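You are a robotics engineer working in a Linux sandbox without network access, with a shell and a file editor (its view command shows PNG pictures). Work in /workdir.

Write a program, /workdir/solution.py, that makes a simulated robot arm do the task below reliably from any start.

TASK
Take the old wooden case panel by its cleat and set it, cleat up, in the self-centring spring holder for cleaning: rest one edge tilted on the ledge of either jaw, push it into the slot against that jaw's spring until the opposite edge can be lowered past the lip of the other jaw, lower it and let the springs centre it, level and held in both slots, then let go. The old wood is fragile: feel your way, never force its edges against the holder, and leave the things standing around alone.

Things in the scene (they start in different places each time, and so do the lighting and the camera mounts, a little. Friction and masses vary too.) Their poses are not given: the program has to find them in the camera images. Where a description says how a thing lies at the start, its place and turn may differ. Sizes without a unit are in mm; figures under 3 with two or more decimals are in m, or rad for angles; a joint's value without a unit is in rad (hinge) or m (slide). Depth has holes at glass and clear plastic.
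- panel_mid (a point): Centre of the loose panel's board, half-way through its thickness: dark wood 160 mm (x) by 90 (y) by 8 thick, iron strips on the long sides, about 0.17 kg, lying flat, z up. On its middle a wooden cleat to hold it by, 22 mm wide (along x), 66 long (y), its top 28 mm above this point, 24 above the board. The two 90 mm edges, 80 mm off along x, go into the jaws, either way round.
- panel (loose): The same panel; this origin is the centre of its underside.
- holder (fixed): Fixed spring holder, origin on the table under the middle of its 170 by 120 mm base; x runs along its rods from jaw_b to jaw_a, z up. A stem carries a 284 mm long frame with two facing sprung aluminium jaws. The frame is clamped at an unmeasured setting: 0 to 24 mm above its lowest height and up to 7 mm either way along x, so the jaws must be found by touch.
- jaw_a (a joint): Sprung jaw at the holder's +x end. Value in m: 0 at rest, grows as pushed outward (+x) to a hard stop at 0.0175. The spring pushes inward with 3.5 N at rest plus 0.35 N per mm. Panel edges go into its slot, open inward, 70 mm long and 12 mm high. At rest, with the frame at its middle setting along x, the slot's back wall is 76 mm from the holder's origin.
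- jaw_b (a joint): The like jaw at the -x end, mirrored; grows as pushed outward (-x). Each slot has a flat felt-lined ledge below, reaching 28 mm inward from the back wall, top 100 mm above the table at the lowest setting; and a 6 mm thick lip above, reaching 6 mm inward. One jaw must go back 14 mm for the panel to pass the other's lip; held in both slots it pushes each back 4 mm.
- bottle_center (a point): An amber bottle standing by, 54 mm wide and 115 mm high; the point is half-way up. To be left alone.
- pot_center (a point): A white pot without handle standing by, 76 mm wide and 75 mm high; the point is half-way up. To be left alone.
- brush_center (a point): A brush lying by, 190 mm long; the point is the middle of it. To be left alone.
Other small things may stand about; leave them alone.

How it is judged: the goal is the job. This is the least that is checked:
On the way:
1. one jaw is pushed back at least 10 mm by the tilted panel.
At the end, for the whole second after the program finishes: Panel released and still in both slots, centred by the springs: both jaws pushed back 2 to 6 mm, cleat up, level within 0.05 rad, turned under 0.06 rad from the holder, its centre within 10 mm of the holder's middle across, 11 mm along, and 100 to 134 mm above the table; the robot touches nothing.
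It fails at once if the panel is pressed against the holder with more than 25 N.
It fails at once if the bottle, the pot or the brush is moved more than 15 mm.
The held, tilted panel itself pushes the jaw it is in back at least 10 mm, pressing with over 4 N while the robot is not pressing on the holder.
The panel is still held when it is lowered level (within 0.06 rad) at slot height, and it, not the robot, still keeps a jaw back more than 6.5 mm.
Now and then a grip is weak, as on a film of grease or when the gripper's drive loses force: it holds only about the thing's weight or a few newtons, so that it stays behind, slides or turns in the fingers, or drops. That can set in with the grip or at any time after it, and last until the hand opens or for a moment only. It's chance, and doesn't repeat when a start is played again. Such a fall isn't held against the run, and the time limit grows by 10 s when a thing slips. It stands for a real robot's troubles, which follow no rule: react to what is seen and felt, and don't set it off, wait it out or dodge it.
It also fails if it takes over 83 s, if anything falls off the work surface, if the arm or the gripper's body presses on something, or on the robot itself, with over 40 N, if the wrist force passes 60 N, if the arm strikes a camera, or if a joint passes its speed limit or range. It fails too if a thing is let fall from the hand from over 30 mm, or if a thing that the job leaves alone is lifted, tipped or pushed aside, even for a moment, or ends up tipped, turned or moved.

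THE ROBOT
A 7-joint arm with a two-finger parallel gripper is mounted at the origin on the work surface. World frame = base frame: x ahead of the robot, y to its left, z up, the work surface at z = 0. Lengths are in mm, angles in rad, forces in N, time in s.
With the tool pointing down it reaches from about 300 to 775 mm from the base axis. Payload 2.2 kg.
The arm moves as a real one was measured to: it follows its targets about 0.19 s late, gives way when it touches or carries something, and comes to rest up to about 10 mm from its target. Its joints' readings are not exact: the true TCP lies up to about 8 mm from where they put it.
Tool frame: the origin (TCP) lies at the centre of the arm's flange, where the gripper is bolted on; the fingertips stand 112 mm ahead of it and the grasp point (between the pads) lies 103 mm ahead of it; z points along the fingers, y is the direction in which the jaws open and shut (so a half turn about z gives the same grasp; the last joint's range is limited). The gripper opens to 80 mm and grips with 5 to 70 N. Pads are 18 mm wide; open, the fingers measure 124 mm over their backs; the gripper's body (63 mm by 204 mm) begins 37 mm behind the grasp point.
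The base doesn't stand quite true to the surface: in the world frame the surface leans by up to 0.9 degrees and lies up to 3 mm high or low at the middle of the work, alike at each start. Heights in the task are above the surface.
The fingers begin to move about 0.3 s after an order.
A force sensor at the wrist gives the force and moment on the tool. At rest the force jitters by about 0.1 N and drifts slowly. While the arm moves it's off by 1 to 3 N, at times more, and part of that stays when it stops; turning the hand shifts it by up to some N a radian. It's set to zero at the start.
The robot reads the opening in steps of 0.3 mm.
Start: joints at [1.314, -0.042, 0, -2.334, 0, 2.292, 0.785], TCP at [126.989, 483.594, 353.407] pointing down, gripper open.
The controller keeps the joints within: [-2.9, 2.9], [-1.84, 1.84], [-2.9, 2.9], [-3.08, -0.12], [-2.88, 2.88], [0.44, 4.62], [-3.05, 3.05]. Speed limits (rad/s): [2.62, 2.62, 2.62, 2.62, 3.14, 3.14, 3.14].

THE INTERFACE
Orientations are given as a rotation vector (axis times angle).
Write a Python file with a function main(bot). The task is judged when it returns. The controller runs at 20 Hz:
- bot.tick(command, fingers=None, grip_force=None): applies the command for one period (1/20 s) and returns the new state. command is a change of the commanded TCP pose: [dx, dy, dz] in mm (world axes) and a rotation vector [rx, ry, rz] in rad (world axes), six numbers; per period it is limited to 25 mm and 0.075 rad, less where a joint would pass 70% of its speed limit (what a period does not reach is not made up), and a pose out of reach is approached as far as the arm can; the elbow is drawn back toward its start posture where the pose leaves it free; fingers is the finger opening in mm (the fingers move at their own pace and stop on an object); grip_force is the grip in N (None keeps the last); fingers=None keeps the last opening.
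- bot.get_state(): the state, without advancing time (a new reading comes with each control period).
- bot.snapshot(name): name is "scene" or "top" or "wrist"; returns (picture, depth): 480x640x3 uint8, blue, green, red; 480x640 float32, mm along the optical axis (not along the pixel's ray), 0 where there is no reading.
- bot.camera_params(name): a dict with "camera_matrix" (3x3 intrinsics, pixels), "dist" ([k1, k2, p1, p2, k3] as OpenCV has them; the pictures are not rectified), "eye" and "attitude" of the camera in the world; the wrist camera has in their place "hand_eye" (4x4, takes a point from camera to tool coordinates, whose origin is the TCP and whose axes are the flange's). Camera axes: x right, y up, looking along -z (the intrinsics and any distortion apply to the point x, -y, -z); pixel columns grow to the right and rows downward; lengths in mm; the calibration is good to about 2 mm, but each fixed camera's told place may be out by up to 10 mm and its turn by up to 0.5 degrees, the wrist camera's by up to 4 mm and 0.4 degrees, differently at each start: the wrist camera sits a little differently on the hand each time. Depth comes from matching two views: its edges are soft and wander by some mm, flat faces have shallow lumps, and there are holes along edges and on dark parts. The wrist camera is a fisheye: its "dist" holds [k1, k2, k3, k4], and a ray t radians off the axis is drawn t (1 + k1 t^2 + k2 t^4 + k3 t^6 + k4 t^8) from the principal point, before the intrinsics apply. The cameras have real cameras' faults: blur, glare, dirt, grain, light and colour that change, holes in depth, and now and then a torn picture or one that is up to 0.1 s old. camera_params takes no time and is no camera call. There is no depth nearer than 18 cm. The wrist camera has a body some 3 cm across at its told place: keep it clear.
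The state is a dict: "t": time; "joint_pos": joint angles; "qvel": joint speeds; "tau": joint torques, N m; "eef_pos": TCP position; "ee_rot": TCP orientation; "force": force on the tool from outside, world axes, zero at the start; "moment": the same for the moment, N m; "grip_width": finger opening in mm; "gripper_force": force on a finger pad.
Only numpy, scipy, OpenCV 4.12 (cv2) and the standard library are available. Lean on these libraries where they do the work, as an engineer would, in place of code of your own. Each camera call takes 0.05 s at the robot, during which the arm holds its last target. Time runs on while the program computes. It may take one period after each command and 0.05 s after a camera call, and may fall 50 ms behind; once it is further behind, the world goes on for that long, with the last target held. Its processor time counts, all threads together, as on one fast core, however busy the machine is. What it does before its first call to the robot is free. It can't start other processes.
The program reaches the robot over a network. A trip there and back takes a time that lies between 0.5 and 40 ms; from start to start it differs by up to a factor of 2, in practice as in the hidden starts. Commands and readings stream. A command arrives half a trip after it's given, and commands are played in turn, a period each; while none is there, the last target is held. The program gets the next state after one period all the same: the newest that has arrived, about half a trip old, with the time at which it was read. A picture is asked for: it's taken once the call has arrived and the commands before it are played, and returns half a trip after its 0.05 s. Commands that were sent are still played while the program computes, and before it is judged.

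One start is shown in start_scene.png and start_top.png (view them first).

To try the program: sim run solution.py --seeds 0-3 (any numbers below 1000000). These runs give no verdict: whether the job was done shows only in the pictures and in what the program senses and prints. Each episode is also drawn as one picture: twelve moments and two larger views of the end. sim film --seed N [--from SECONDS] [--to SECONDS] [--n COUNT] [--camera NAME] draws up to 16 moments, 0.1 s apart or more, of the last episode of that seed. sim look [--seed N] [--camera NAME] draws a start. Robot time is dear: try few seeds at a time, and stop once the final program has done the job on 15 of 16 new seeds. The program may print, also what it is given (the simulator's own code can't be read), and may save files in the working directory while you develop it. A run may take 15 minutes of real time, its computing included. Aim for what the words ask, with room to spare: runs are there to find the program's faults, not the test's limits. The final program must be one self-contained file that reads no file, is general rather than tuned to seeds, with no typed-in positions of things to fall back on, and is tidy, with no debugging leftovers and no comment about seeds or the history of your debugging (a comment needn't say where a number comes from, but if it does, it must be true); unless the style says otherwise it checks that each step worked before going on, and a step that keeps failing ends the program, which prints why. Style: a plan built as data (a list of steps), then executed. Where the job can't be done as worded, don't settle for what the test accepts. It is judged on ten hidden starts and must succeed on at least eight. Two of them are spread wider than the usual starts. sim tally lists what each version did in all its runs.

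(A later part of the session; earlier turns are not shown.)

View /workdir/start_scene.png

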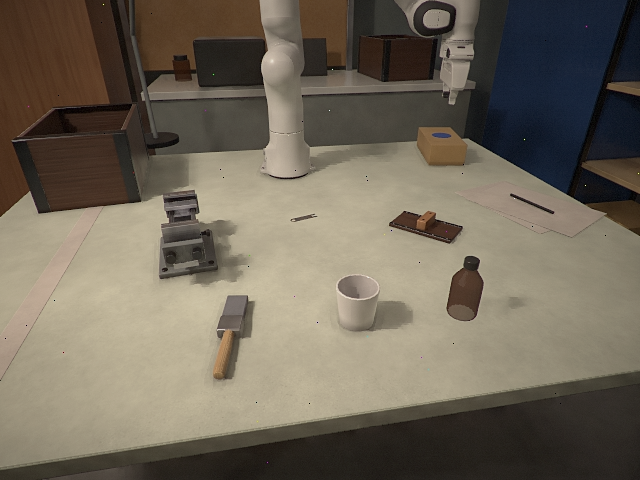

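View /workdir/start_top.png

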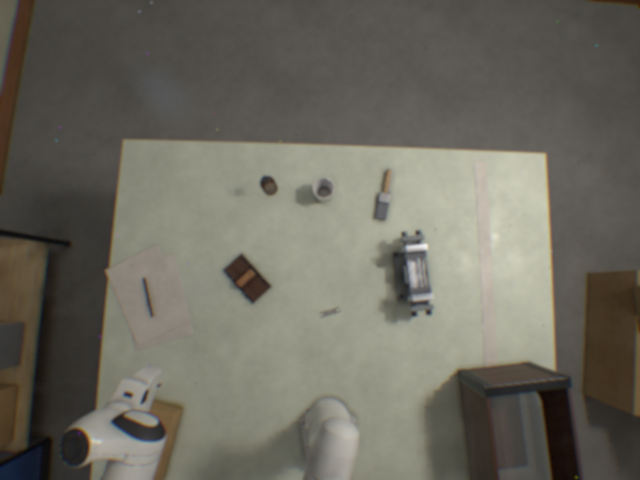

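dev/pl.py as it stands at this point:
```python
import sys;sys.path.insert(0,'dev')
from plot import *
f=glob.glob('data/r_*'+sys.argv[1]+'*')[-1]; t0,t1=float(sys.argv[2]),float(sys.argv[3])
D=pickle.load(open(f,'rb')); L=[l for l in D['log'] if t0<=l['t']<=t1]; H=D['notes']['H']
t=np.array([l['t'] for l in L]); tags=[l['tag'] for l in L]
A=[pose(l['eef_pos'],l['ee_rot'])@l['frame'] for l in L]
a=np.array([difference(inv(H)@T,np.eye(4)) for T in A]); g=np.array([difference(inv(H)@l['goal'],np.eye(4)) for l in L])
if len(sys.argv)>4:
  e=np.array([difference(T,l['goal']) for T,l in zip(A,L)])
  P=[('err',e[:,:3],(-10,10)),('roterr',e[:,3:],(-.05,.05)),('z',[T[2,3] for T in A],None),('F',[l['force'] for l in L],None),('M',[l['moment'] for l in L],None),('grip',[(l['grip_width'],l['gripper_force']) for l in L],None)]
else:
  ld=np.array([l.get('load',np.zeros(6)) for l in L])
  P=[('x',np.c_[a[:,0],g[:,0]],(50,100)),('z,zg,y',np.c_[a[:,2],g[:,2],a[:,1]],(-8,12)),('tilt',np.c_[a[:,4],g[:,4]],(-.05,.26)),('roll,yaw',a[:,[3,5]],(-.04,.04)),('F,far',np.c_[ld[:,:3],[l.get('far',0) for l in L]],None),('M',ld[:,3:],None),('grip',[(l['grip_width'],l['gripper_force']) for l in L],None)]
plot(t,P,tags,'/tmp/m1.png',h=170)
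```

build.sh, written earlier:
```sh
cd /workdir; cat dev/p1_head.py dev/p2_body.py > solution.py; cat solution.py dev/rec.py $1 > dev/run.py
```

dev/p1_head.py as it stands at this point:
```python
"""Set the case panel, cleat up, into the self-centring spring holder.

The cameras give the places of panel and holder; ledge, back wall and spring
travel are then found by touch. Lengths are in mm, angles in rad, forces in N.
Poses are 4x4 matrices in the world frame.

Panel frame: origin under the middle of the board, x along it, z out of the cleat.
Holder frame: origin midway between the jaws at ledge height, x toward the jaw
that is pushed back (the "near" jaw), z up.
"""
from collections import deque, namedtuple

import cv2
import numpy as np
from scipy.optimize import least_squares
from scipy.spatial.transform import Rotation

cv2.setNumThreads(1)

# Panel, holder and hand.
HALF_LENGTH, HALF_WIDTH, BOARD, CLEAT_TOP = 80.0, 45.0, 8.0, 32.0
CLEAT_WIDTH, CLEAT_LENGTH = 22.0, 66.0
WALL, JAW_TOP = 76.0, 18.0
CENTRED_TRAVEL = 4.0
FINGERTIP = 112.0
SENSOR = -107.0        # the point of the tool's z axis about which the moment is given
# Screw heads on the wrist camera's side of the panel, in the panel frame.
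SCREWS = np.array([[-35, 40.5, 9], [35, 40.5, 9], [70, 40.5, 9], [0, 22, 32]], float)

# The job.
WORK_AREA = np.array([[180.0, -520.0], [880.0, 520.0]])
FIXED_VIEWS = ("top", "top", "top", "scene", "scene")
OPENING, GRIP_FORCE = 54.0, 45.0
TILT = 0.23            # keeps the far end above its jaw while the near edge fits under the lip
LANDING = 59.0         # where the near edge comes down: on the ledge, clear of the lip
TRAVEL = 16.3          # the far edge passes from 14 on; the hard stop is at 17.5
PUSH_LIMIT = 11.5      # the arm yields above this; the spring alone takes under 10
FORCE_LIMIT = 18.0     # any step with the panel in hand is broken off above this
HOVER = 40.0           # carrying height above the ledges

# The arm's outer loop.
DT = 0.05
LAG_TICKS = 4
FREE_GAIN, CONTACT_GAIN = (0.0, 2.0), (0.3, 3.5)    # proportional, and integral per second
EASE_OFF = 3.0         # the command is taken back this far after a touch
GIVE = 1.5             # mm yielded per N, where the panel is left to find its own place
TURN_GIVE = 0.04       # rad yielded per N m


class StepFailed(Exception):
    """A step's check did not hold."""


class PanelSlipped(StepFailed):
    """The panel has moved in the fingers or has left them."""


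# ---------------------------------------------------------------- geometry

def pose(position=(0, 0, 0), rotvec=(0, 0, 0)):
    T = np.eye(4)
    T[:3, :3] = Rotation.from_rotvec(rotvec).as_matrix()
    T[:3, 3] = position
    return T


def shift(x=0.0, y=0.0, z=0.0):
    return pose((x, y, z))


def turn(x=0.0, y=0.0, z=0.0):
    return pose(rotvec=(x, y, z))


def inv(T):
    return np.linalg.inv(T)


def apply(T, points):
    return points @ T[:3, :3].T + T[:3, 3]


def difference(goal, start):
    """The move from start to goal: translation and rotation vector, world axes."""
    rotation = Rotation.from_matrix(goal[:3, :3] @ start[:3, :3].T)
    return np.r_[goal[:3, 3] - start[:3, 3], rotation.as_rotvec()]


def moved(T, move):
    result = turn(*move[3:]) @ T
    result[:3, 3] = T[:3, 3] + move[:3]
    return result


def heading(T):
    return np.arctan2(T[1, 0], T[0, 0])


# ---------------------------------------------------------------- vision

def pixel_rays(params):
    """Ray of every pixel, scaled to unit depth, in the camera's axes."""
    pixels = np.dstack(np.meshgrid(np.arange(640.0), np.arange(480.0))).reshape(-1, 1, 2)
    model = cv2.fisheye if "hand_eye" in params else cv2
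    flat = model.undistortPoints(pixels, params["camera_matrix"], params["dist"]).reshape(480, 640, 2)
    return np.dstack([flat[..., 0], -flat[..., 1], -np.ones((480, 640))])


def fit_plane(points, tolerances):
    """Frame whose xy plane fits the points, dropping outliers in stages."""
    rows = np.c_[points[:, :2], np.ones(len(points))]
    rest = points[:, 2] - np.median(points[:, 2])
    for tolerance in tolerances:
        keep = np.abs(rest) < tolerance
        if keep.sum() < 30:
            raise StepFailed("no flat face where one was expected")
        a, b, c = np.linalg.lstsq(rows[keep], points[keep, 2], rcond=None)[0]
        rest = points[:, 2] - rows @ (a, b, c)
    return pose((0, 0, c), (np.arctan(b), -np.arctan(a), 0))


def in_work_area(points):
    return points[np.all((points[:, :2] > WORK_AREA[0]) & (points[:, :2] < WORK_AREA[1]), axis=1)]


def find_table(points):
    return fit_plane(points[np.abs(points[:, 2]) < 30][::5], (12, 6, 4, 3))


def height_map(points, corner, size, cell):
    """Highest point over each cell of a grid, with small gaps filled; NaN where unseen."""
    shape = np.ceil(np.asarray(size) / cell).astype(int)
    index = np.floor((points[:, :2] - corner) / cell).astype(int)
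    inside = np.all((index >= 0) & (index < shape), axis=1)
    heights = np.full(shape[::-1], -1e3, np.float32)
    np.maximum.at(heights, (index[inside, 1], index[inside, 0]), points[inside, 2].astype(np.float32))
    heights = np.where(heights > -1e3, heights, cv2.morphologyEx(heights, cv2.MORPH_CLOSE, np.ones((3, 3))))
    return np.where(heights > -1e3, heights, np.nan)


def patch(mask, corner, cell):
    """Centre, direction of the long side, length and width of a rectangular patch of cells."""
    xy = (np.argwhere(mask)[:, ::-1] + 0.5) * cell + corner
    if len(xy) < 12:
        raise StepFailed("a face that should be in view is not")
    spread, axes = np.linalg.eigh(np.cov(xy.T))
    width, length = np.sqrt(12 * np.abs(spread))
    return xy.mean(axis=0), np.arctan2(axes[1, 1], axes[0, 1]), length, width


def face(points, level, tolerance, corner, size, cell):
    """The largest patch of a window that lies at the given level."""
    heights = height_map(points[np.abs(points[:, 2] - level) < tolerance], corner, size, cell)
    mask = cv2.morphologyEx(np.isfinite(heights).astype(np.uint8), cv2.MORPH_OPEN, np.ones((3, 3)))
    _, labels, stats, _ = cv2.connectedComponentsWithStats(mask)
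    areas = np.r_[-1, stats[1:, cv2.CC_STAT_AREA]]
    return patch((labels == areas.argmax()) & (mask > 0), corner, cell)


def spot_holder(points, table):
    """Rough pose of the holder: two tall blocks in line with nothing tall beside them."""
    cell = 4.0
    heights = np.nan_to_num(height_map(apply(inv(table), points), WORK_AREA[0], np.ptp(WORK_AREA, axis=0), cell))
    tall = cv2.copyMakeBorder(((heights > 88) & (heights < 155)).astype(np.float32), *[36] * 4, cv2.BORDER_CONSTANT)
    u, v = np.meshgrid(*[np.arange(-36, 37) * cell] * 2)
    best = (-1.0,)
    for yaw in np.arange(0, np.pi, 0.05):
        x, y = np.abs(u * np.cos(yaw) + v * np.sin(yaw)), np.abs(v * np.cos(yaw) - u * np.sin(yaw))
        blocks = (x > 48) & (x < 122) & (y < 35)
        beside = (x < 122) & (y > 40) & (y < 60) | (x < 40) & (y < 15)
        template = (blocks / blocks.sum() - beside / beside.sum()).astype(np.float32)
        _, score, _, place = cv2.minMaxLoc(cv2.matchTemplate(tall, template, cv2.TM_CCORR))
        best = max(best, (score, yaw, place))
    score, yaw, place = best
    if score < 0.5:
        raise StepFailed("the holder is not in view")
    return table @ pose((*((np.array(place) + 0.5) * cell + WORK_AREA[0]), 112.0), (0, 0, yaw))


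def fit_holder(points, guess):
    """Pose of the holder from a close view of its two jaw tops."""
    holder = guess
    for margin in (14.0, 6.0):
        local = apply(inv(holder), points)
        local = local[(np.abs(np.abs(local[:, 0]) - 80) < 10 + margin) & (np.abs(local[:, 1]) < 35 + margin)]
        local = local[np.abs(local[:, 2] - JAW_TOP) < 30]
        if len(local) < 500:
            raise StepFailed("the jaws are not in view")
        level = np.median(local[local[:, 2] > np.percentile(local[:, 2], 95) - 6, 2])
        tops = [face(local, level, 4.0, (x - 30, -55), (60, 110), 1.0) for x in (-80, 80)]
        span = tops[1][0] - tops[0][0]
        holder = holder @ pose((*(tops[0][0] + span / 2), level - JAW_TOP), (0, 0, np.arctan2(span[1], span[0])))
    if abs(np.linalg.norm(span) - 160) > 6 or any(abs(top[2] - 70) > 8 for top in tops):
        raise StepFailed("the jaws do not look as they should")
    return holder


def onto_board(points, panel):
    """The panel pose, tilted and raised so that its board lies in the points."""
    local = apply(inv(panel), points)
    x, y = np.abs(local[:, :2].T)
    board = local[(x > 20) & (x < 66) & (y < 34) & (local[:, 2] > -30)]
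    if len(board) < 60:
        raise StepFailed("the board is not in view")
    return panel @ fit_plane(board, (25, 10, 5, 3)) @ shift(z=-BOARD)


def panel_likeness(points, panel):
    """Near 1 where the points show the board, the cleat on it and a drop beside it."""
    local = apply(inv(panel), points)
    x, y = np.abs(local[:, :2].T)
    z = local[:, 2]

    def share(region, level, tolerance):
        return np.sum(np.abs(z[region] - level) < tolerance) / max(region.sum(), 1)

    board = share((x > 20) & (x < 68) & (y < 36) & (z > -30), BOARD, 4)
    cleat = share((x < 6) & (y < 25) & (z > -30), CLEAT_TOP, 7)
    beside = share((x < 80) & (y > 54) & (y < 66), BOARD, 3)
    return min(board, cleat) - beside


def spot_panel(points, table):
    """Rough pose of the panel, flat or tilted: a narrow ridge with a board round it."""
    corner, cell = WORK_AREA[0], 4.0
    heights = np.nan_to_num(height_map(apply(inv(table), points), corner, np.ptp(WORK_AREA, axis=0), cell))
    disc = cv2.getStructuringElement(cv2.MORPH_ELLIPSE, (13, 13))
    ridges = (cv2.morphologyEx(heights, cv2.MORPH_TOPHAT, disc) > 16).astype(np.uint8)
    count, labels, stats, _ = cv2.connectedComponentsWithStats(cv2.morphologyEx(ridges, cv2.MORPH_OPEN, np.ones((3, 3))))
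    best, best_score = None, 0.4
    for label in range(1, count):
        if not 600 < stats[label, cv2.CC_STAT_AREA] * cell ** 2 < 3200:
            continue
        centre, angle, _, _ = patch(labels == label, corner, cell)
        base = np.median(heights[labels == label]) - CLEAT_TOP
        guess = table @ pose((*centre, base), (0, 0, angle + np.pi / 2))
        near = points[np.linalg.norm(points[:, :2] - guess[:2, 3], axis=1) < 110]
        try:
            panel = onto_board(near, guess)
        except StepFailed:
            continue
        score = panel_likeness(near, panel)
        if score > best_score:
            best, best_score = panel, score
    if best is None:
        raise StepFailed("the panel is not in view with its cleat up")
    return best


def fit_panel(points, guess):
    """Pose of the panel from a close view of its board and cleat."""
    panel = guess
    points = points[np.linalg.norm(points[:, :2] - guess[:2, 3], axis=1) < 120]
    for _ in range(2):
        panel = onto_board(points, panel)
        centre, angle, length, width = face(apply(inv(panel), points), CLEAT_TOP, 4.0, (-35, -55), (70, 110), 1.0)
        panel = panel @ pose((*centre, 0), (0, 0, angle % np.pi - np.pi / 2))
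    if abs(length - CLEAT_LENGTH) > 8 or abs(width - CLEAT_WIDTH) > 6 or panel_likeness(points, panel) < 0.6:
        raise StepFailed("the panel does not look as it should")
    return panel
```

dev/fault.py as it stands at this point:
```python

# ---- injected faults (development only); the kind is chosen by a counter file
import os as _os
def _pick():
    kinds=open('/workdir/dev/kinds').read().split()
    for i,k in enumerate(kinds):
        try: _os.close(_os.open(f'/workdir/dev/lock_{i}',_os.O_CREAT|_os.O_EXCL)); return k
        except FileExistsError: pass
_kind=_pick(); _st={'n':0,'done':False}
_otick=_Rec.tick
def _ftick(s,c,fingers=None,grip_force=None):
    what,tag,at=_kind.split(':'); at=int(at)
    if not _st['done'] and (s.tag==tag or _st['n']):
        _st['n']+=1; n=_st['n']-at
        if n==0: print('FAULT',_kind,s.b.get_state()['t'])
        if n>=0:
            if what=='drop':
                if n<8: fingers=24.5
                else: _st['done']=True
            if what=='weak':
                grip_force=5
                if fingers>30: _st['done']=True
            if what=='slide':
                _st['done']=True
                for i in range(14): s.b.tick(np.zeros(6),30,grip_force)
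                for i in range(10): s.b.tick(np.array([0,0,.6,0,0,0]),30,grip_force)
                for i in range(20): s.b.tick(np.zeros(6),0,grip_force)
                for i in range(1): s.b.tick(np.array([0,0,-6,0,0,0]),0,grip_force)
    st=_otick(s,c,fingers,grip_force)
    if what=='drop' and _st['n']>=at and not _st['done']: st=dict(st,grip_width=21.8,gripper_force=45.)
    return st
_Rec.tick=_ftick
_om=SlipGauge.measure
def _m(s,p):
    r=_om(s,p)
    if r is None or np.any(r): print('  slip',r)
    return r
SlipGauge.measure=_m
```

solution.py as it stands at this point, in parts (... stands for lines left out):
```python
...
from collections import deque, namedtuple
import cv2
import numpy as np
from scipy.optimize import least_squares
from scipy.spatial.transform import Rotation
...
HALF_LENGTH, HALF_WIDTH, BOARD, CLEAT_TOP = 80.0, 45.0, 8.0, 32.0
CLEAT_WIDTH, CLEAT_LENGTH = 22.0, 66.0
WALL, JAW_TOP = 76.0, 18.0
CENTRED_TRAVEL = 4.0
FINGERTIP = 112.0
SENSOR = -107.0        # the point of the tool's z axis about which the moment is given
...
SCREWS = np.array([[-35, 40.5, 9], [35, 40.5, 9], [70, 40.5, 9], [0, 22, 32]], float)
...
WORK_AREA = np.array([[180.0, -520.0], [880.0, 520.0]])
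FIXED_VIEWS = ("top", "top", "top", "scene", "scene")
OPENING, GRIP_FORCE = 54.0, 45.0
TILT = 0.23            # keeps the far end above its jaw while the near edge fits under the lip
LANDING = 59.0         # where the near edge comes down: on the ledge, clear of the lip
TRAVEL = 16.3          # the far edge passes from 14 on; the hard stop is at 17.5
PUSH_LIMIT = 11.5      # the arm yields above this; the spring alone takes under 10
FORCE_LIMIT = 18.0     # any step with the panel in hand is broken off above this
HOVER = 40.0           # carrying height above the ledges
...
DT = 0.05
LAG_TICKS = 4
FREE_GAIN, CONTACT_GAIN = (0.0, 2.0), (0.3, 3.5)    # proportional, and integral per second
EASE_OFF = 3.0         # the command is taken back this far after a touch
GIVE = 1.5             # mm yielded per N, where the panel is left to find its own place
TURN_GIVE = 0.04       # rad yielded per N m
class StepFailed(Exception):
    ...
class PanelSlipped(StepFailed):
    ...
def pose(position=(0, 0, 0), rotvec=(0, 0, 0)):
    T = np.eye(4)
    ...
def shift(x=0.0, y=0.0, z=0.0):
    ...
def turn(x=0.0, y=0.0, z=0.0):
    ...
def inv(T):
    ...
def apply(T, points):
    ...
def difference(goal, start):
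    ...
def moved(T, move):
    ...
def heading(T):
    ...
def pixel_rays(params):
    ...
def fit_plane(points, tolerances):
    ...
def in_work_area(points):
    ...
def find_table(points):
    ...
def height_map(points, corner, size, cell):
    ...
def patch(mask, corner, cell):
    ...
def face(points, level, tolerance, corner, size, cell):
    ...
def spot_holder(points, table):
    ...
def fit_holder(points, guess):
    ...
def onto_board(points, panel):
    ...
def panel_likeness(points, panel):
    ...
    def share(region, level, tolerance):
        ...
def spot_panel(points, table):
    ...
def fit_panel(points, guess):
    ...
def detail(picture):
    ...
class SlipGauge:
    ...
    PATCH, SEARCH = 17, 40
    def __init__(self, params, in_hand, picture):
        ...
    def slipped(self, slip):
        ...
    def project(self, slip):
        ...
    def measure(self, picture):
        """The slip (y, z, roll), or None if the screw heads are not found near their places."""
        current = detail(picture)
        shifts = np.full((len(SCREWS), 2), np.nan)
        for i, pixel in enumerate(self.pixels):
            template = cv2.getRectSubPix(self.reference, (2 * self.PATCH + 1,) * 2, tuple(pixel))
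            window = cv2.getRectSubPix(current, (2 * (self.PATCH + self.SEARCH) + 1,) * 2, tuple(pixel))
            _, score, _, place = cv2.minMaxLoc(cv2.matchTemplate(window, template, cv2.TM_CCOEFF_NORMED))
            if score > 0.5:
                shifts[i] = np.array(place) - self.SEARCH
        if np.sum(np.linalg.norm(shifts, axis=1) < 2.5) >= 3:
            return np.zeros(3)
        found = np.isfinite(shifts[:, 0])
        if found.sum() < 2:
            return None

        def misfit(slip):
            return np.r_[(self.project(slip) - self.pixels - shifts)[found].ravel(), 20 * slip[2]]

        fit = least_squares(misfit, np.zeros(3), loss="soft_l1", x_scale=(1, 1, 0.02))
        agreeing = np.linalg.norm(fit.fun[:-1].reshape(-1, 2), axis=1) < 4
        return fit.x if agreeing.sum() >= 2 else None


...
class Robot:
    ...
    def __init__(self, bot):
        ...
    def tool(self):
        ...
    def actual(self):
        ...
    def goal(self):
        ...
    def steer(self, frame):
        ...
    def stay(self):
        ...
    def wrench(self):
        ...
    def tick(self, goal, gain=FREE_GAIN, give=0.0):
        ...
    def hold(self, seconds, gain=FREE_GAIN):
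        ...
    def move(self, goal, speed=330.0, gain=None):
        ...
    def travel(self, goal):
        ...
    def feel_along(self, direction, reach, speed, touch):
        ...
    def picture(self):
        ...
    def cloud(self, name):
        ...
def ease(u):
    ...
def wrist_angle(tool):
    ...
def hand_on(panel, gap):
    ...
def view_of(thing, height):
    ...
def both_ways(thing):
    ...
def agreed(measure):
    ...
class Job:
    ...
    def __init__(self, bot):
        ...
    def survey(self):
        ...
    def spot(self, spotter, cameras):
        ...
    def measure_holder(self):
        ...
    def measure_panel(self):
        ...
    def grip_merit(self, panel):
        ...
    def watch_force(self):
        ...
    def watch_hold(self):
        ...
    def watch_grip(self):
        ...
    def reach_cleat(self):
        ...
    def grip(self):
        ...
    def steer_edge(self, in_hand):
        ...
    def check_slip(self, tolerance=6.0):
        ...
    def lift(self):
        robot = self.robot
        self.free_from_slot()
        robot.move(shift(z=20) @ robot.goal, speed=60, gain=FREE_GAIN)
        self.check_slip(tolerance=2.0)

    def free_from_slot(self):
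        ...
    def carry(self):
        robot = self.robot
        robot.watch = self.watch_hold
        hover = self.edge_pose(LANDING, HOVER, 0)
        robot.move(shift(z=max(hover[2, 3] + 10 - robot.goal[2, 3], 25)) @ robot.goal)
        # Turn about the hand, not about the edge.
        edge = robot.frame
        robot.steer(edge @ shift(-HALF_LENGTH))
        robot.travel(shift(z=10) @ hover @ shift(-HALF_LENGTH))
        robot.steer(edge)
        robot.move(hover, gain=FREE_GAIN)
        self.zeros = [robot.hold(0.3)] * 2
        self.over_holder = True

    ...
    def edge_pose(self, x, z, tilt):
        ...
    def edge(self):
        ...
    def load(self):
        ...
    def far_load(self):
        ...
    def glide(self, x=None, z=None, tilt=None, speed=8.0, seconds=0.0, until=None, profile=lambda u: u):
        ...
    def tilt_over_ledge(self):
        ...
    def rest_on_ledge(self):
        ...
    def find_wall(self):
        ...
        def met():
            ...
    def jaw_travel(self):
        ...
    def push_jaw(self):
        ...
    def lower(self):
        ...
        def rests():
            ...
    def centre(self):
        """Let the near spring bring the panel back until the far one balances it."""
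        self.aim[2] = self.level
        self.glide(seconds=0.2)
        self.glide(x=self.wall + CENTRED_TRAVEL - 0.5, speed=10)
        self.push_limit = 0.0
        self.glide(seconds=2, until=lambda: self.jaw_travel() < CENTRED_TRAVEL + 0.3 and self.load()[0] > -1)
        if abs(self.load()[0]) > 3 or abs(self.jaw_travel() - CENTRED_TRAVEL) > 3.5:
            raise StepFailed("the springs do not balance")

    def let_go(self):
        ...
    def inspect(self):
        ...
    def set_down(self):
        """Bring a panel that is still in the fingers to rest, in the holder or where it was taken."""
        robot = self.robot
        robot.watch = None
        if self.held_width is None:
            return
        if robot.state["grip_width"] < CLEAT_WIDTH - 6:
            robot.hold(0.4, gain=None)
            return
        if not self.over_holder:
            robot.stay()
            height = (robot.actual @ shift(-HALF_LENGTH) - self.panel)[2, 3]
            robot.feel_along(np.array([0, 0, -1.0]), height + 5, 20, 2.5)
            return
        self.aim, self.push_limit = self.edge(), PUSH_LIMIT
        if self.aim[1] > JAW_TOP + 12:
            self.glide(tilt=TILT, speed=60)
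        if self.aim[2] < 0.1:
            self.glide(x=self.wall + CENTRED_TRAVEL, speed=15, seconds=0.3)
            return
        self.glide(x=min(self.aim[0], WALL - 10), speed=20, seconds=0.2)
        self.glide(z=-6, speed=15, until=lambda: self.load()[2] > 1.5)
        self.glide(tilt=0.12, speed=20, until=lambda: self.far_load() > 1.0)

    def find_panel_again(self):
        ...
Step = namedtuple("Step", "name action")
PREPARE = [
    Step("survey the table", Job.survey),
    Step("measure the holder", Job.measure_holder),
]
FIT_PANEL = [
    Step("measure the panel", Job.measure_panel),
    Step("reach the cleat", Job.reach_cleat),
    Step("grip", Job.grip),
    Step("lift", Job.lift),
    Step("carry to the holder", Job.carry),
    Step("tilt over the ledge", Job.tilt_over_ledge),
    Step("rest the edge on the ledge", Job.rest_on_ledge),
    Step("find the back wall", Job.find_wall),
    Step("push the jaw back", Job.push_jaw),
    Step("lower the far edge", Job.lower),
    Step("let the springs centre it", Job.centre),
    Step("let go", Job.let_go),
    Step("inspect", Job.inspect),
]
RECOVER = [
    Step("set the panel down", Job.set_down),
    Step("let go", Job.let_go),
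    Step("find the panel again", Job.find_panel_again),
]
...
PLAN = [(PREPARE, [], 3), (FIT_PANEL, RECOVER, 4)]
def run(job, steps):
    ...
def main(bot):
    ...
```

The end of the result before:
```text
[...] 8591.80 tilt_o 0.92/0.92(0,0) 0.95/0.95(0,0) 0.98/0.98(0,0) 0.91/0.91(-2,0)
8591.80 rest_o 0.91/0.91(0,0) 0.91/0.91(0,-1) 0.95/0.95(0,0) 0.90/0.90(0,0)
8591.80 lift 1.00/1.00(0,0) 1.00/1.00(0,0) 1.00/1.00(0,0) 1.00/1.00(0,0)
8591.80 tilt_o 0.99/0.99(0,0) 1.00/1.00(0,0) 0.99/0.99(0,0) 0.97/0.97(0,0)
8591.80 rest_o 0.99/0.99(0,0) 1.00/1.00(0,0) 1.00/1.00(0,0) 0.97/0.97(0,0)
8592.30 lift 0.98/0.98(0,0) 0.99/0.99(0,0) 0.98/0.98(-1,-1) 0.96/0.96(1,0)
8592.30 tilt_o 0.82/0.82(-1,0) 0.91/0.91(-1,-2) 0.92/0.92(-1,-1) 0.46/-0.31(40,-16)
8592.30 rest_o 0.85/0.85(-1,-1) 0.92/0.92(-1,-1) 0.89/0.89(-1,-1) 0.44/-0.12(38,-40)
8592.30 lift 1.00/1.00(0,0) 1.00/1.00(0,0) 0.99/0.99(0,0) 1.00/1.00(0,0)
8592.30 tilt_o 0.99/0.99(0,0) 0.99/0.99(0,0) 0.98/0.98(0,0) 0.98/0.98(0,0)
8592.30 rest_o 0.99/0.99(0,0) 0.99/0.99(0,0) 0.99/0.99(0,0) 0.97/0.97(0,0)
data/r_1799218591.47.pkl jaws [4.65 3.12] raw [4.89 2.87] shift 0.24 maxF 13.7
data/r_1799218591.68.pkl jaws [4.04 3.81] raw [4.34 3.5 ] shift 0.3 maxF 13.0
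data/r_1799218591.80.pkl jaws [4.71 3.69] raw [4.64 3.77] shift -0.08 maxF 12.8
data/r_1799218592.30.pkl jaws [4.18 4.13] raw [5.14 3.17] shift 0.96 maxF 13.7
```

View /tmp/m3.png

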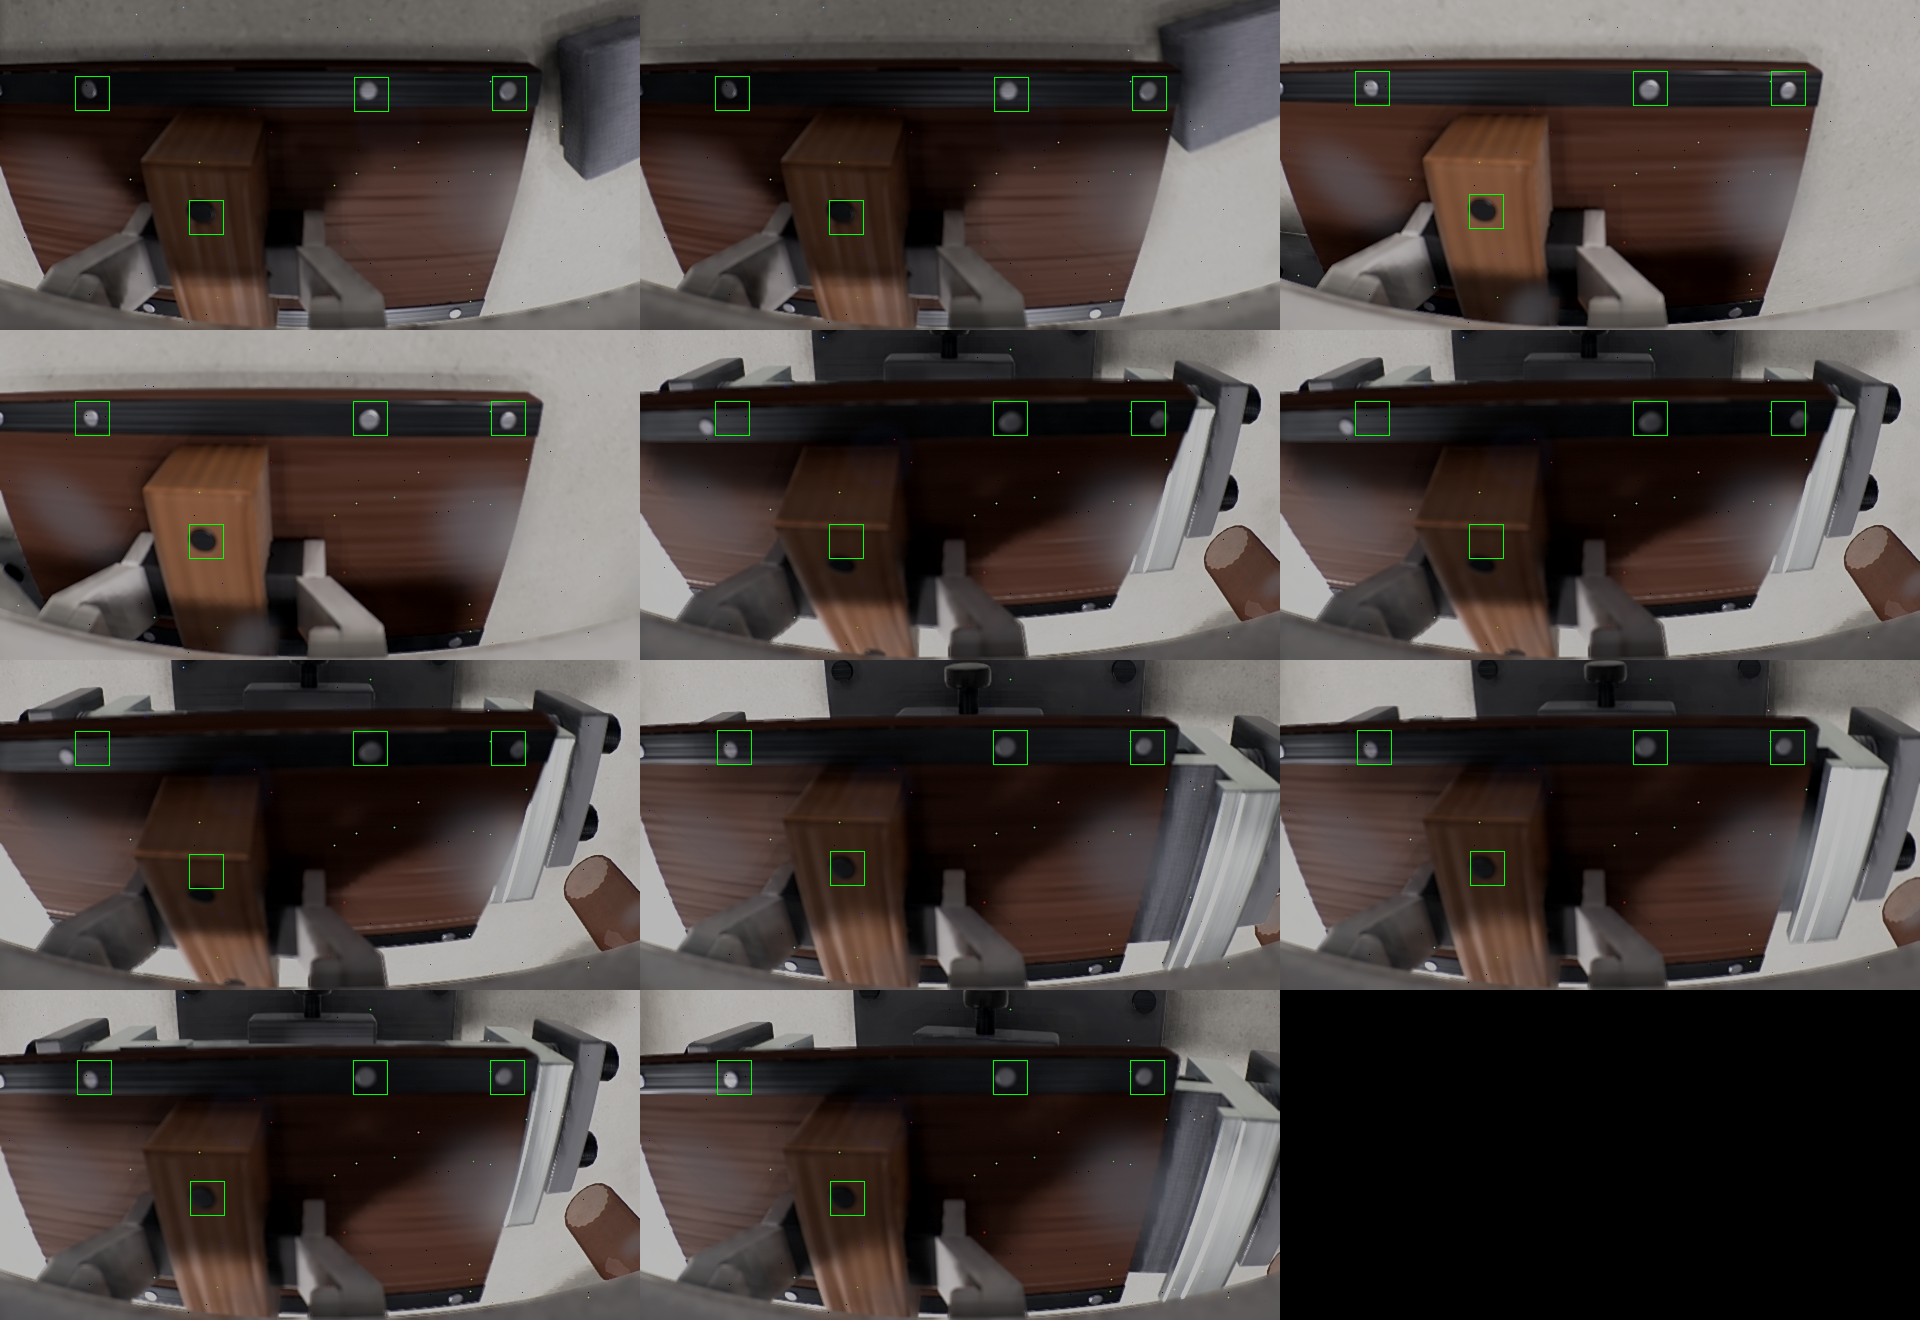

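```bash
cd /workdir; python3 dev/pl.py 8591.68 31 50 w; sim film --seed 8 --from 35 --to 42.5 --n 16 --camera wrist
```

View /tmp/m1.png

```text
picture: /workdir/pics/part_0_8.png
```

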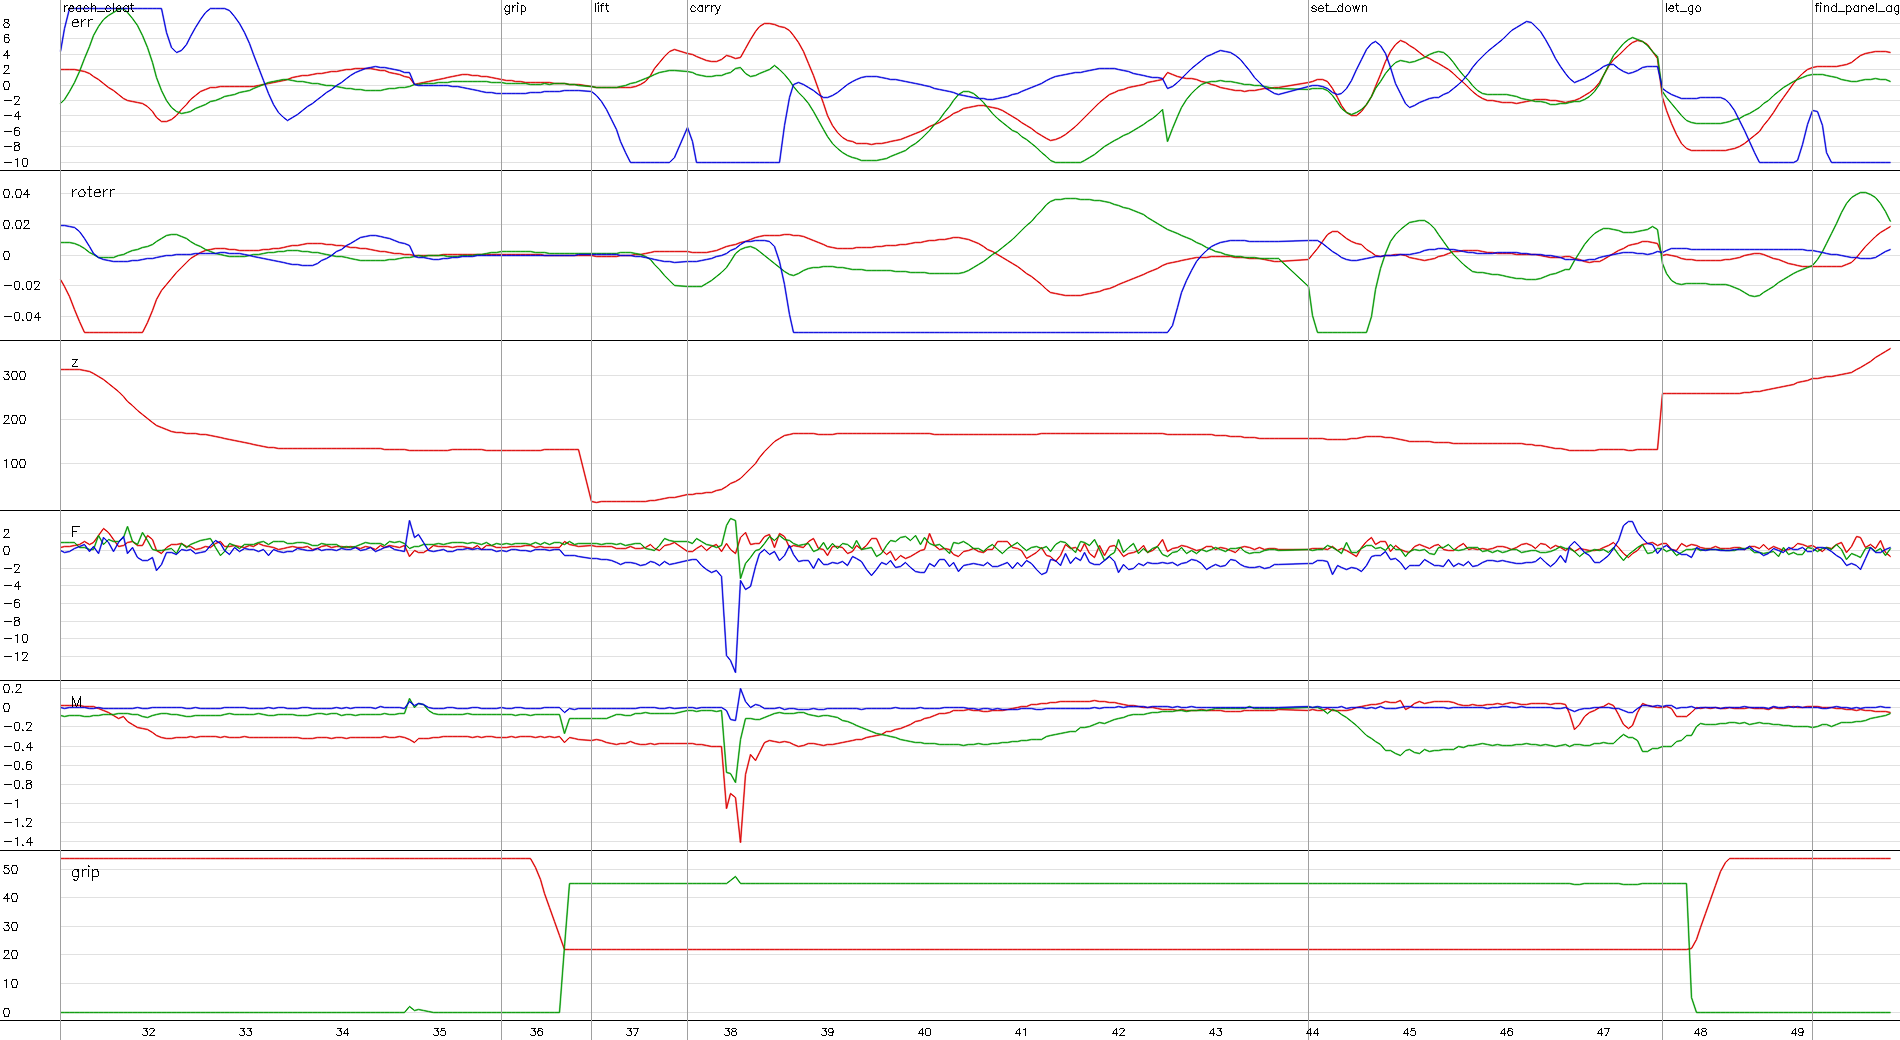

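```bash
cd /workdir; python3 - <<'E'
def sub(s,a,b):
    assert s.count(a)==1,(s.count(a),a); return s.replace(a,b)
s=open('dev/p1_head.py').read()
s=sub(s,"CENTRED_TRAVEL = 4.0\n","CENTRED_TRAVEL = 4.0\nOVERHANG = (152.0, 68.0)    # how far frame and clamp screw reach out along x and y, with a margin\n")
s=sub(s,"FREE_GAIN, CONTACT_GAIN = (0.0, 2.0), (0.3, 3.5)    # proportional, and integral per second\n","# Gains: proportional, and integral per second.\nFREE_GAIN, CONTACT_GAIN, KEEP_TRIM = (0.0, 2.0), (0.3, 3.5), (0.0, 0.0)\n")
open('dev/p1_head.py','w').write(s)
s=open('dev/p2_body.py').read()
s=sub(s,'''            _, score, _, place = cv2.minMaxLoc(cv2.matchTemplate(window, template, cv2.TM_CCOEFF_NORMED))
            if score > 0.5:
                shifts[i] = np.array(place) - self.SEARCH
        if np.sum(np.linalg.norm(shifts, axis=1) < 2.5) >= 3:
''','''            match = cv2.matchTemplate(window, template, cv2.TM_CCOEFF_NORMED)
            match[self.SEARCH - 2:self.SEARCH + 3, self.SEARCH - 2:self.SEARCH + 3] += 0.05    # ties go to "unmoved"
            _, score, _, place = cv2.minMaxLoc(match)
            if score > 0.5:
                shifts[i] = np.array(place) - self.SEARCH
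        if np.sum(np.abs(shifts).max(axis=1) <= 2) >= 2 and not np.nanmedian(np.abs(shifts).max(axis=1)) > 30:
''')
s=sub(s," and not np.nanmedian(np.abs(shifts).max(axis=1)) > 30:",":")
s=sub(s,'''        robot.move(shift(z=20) @ robot.goal, speed=60, gain=FREE_GAIN)
        self.check_slip(tolerance=2.0)
''','''        robot.move(shift(z=22) @ robot.goal, speed=50, gain=FREE_GAIN)
        self.check_slip(tolerance=2.0)
        self.clear_overhang()

    def clear_overhang(self):
        """A panel retaken at the holder's foot is drawn out from under the frame before it rises."""
        panel = inv(self.holder) @ self.robot.goal @ shift(-HALF_LENGTH)
        if panel[2, 3] > -35:
            return
        grid = np.mgrid[-HALF_LENGTH:HALF_LENGTH:33j, -HALF_WIDTH:HALF_WIDTH:19j, 0:1].reshape(3, -1).T
        side = np.where(panel[:2, 3] < 0, -1, 1)
        depths = OVERHANG - apply(panel, grid)[:, :2] * side
        depths = depths[np.all(depths > 0, axis=1)]
        if len(depths):
            axis = depths.max(axis=0).argmin()
            outward = self.holder[:3, axis] * side[axis] * depths[:, axis].max()
            self.robot.move(shift(*outward) @ self.robot.goal, speed=50, gain=FREE_GAIN)
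            self.robot.hold(0.3)
''')
s=sub(s,"        robot.move(shift(z=max(hover[2, 3] + 10 - robot.goal[2, 3], 25)) @ robot.goal)\n","        robot.move(shift(z=max(hover[2, 3] + 10 - robot.goal[2, 3], 25)) @ robot.goal, speed=220, gain=KEEP_TRIM)\n")
s=sub(s,'''        if robot.state["grip_width"] < CLEAT_WIDTH - 6:
            robot.hold(0.4, gain=None)
''','''        robot.hold(0.3, gain=KEEP_TRIM)
        if robot.state["grip_width"] < CLEAT_WIDTH - 6:
            robot.hold(0.3, gain=None)
''')
s=sub(s,'''        self.aim[2] = self.level
''','''        self.robot.watch = self.watch_force    # the ledges carry the panel now
        self.aim[2] = self.level
''')
s=sub(s,"CENTRED_TRAVEL - 0.5, speed=10","CENTRED_TRAVEL - 1, speed=10")
s=sub(s,"        if abs(self.load()[0]) > 3 or abs(self.jaw_travel() - CENTRED_TRAVEL) > 3.5:\n","        if abs(self.load()[0]) > 3.5:\n")
open('dev/p2_body.py','w').write(s)
s=open('dev/fault.py').read()
s=s.replace("if what=='drop' and _st['n']>=at and not _st['done']: st=dict(st,grip_width=21.8,gripper_force=45.)","if what=='drop' and _st['n']>=at and _st['n']<at+20 and st['grip_width']>22: st=dict(st,grip_width=21.8,gripper_force=45.)\n    if _st['done']: _st['n']+=1")
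open('dev/fault.py','w').write(s)
E
rm -f dev/lock_*; echo "slide:carry:1 drop:carry:48 weak:lower:52 drop:carry:36" > dev/kinds
sed -i "s/if what=='slide':/if what=='slide0':/" dev/fault.py; python3 - <<'E'
s=open('/workdir/dev/fault.py').read()
s=s.replace("if what=='slide0':","if what=='slide':")
s+='''
# for 'slide' the hand is re-seated 4-6 mm higher on the cleat just after the reference picture, unknown to the program
if _kind.startswith('slide'):
    _kind='slide:lift:1'; _ocs=Job.check_slip
    Job.check_slip=lambda s,tolerance=6.0:_ocs(s,6.0)
'''
open('/workdir/dev/fault.py','w').write(s)
E
sh dev/build.sh dev/fault.py; sim run dev/run.py --seeds 11-14
```

```text
seed 11: ran (67.54 s, 0.95 s of it while the program computed)
  peaks (forces smoothed over 0.04 s; joint_speed as a share of its limit): {'wrist_N': 12.33, 'joint_speed': 0.21}
  printed:
     11.6 grip [-0.    -1.556  0.022 -0.001  0.    -0.   ]
     20.2 rest_on_ledge 0.828
     22.2 find_wall 74.222
     24.2 push_jaw [14.673  0.591  0.232] [-8.666  0.503  1.669 -0.012 -0.037  0.081]
    FAULT weak:lower:52 26.7833
     27.1 lower [16.428  0.652  0.033] [-9.364  0.386  1.8    0.094 -0.03   0.033]
    27.1 s: 'lower the far edge' failed: the grip has lost its force
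     38.9 grip [ 0.    -0.736 -0.025 -0.001 -0.    -0.   ]
     53.2 rest_on_ledge -0.273
     55.2 find_wall 73.755
     57.2 push_jaw [14.881  0.782  0.233] [-8.547  0.45   1.818  0.027 -0.013 -0.029]
     60.7 lower [16.221  1.066  0.003] [-9.081  1.035  2.16   0.033  0.234 -0.047]
     62.8 centre [4.295 0.942 0.002] [ 0.274  0.874  0.785 -0.041  0.236 -0.   ]
     66.0 inspect [ 1.194  1.792  0.25   0.001 -0.022 -0.001]
    Done at 66.0 s: the panel sits centred in both slots.
    saved /workdir/data/r_1799218871.79.pkl
seed 12: ran (52.93 s, 1.29 s of it while the program computed)
  peaks (forces smoothed over 0.04 s; joint_speed as a share of its limit): {'wrist_N': 11.12, 'joint_speed': 0.26}
  printed:
     14.1 grip [-0.     0.569 -0.453  0.001 -0.     0.   ]
    FAULT drop:carry:48 17.4583
    18.3 s: 'carry to the holder' failed: the cleat no longer sits between the pads
     29.2 grip [-0.     0.263 -0.064  0.002  0.    -0.   ]
     38.0 rest_on_ledge 0.26
     40.2 find_wall 76.15
     42.1 push_jaw [14.775  0.687  0.231] [-8.98  -0.047  1.876 -0.029 -0.118  0.042]
     45.8 lower [16.346  1.058 -0.007] [-8.443  0.191  2.207 -0.088  0.302  0.065]
     48.0 centre [ 4.252  1.023 -0.007] [ 0.206  0.176  0.774 -0.061  0.074  0.091]
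     51.4 inspect [ 0.303  0.569  1.032 -0.003 -0.006 -0.002]
    Done at 51.4 s: the panel sits centred in both slots.
    saved /workdir/data/r_1799218871.60.pkl
seed 13: ran (62.93 s, 1.41 s of it while the program computed)
  peaks (forces smoothed over 0.04 s; joint_speed as a share of its limit): {'wrist_N': 11.98, 'joint_speed': 0.47}
  printed:
     13.2 grip [ 0.    -1.691 -0.062 -0.001  0.    -0.   ]
    FAULT drop:carry:36 16.0
    16.9 s: 'carry to the holder' failed: the cleat no longer sits between the pads
    23.5 s: 'measure the panel' failed: the panel does not look as it should
     39.5 grip [-0.    -1.466 -0.086 -0.001  0.     0.   ]
     48.2 rest_on_ledge -0.043
     50.1 find_wall 73.474
     52.1 push_jaw [14.86   0.406  0.23 ] [-9.083  0.085  1.696 -0.027 -0.126  0.112]
     55.8 lower [16.313  0.786 -0.006] [-8.656 -0.146  2.635 -0.076  0.407  0.053]
     58.2 centre [ 4.299  0.922 -0.007] [ 0.162  0.287  1.151 -0.011  0.097  0.012]
     61.5 inspect [ 0.358  1.761  0.757 -0.006 -0.009  0.014]
    Done at 61.5 s: the panel sits centred in both slots.
    saved /workdir/data/r_1799218871.99.pkl
seed 14: ran (88.79 s, 1.45 s of it while the program computed)
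  peaks (forces smoothed over 0.04 s; joint_speed as a share of its limit): {'wrist_N': 9.76, 'joint_speed': 0.3}
  printed:
     14.5 grip [-0.    -0.874 -0.021 -0.    -0.    -0.   ]
    FAULT slide:lift:1 14.6
      slip [-1.831 -3.599  0.001]
      slip [-1.966 -4.725  0.024]
      slip [-2.235 -5.836  0.051]
     26.2 rest_on_ledge -1.417
     28.0 find_wall 74.294
     30.3 push_jaw [15.03   0.315  0.229] [-8.57   0.618  1.022  0.149 -0.072 -0.152]
     33.9 lower [16.304  0.73   0.002] [-7.939 -0.538  2.742  0.14   0.271  0.065]
     35.9 centre [4.218 0.988 0.004] [ 1.441 -0.469  2.438  0.226  0.276  0.128]
     39.2 inspect [-0.217  0.068  2.223 -0.048  0.009  0.001]
    39.2 s: 'inspect' failed: the panel is not seated (off by [-0.22  0.07  2.22 -0.05  0.01  0.  ])
     48.9 grip [ 0.    -1.054 -0.412 -0.001  0.     0.   ]
    49.3 s: 'lift' failed: the grip has lost its force
     60.3 grip [ 0.    -0.89  -0.496 -0.003  0.     0.   ]
     74.3 rest_on_ledge -0.048
     76.1 find_wall 74.961
     78.5 push_jaw [15.188 -0.214  0.228] [-8.795 -0.287  0.873 -0.004 -0.01   0.002]
     82.0 lower [16.039 -0.03   0.003] [-8.316 -1.149  1.175  0.109  0.332  0.062]
     84.1 centre [4.    0.066 0.008] [ 0.731 -0.177  2.16   0.034  0.212  0.058]
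     87.3 inspect [ 0.307 -0.655  0.282  0.008  0.008  0.002]
    Done at 87.3 s: the panel sits centred in both slots.
    saved /workdir/data/r_1799218871.53.pkl
seed 11 drawn, picture: /workdir/pics/film_25_11.png
seed 12 drawn, picture: /workdir/pics/film_25_12.png
seed 13 drawn, picture: /workdir/pics/film_25_13.png
seed 14 drawn, picture: /workdir/pics/film_25_14.png
4 run
```

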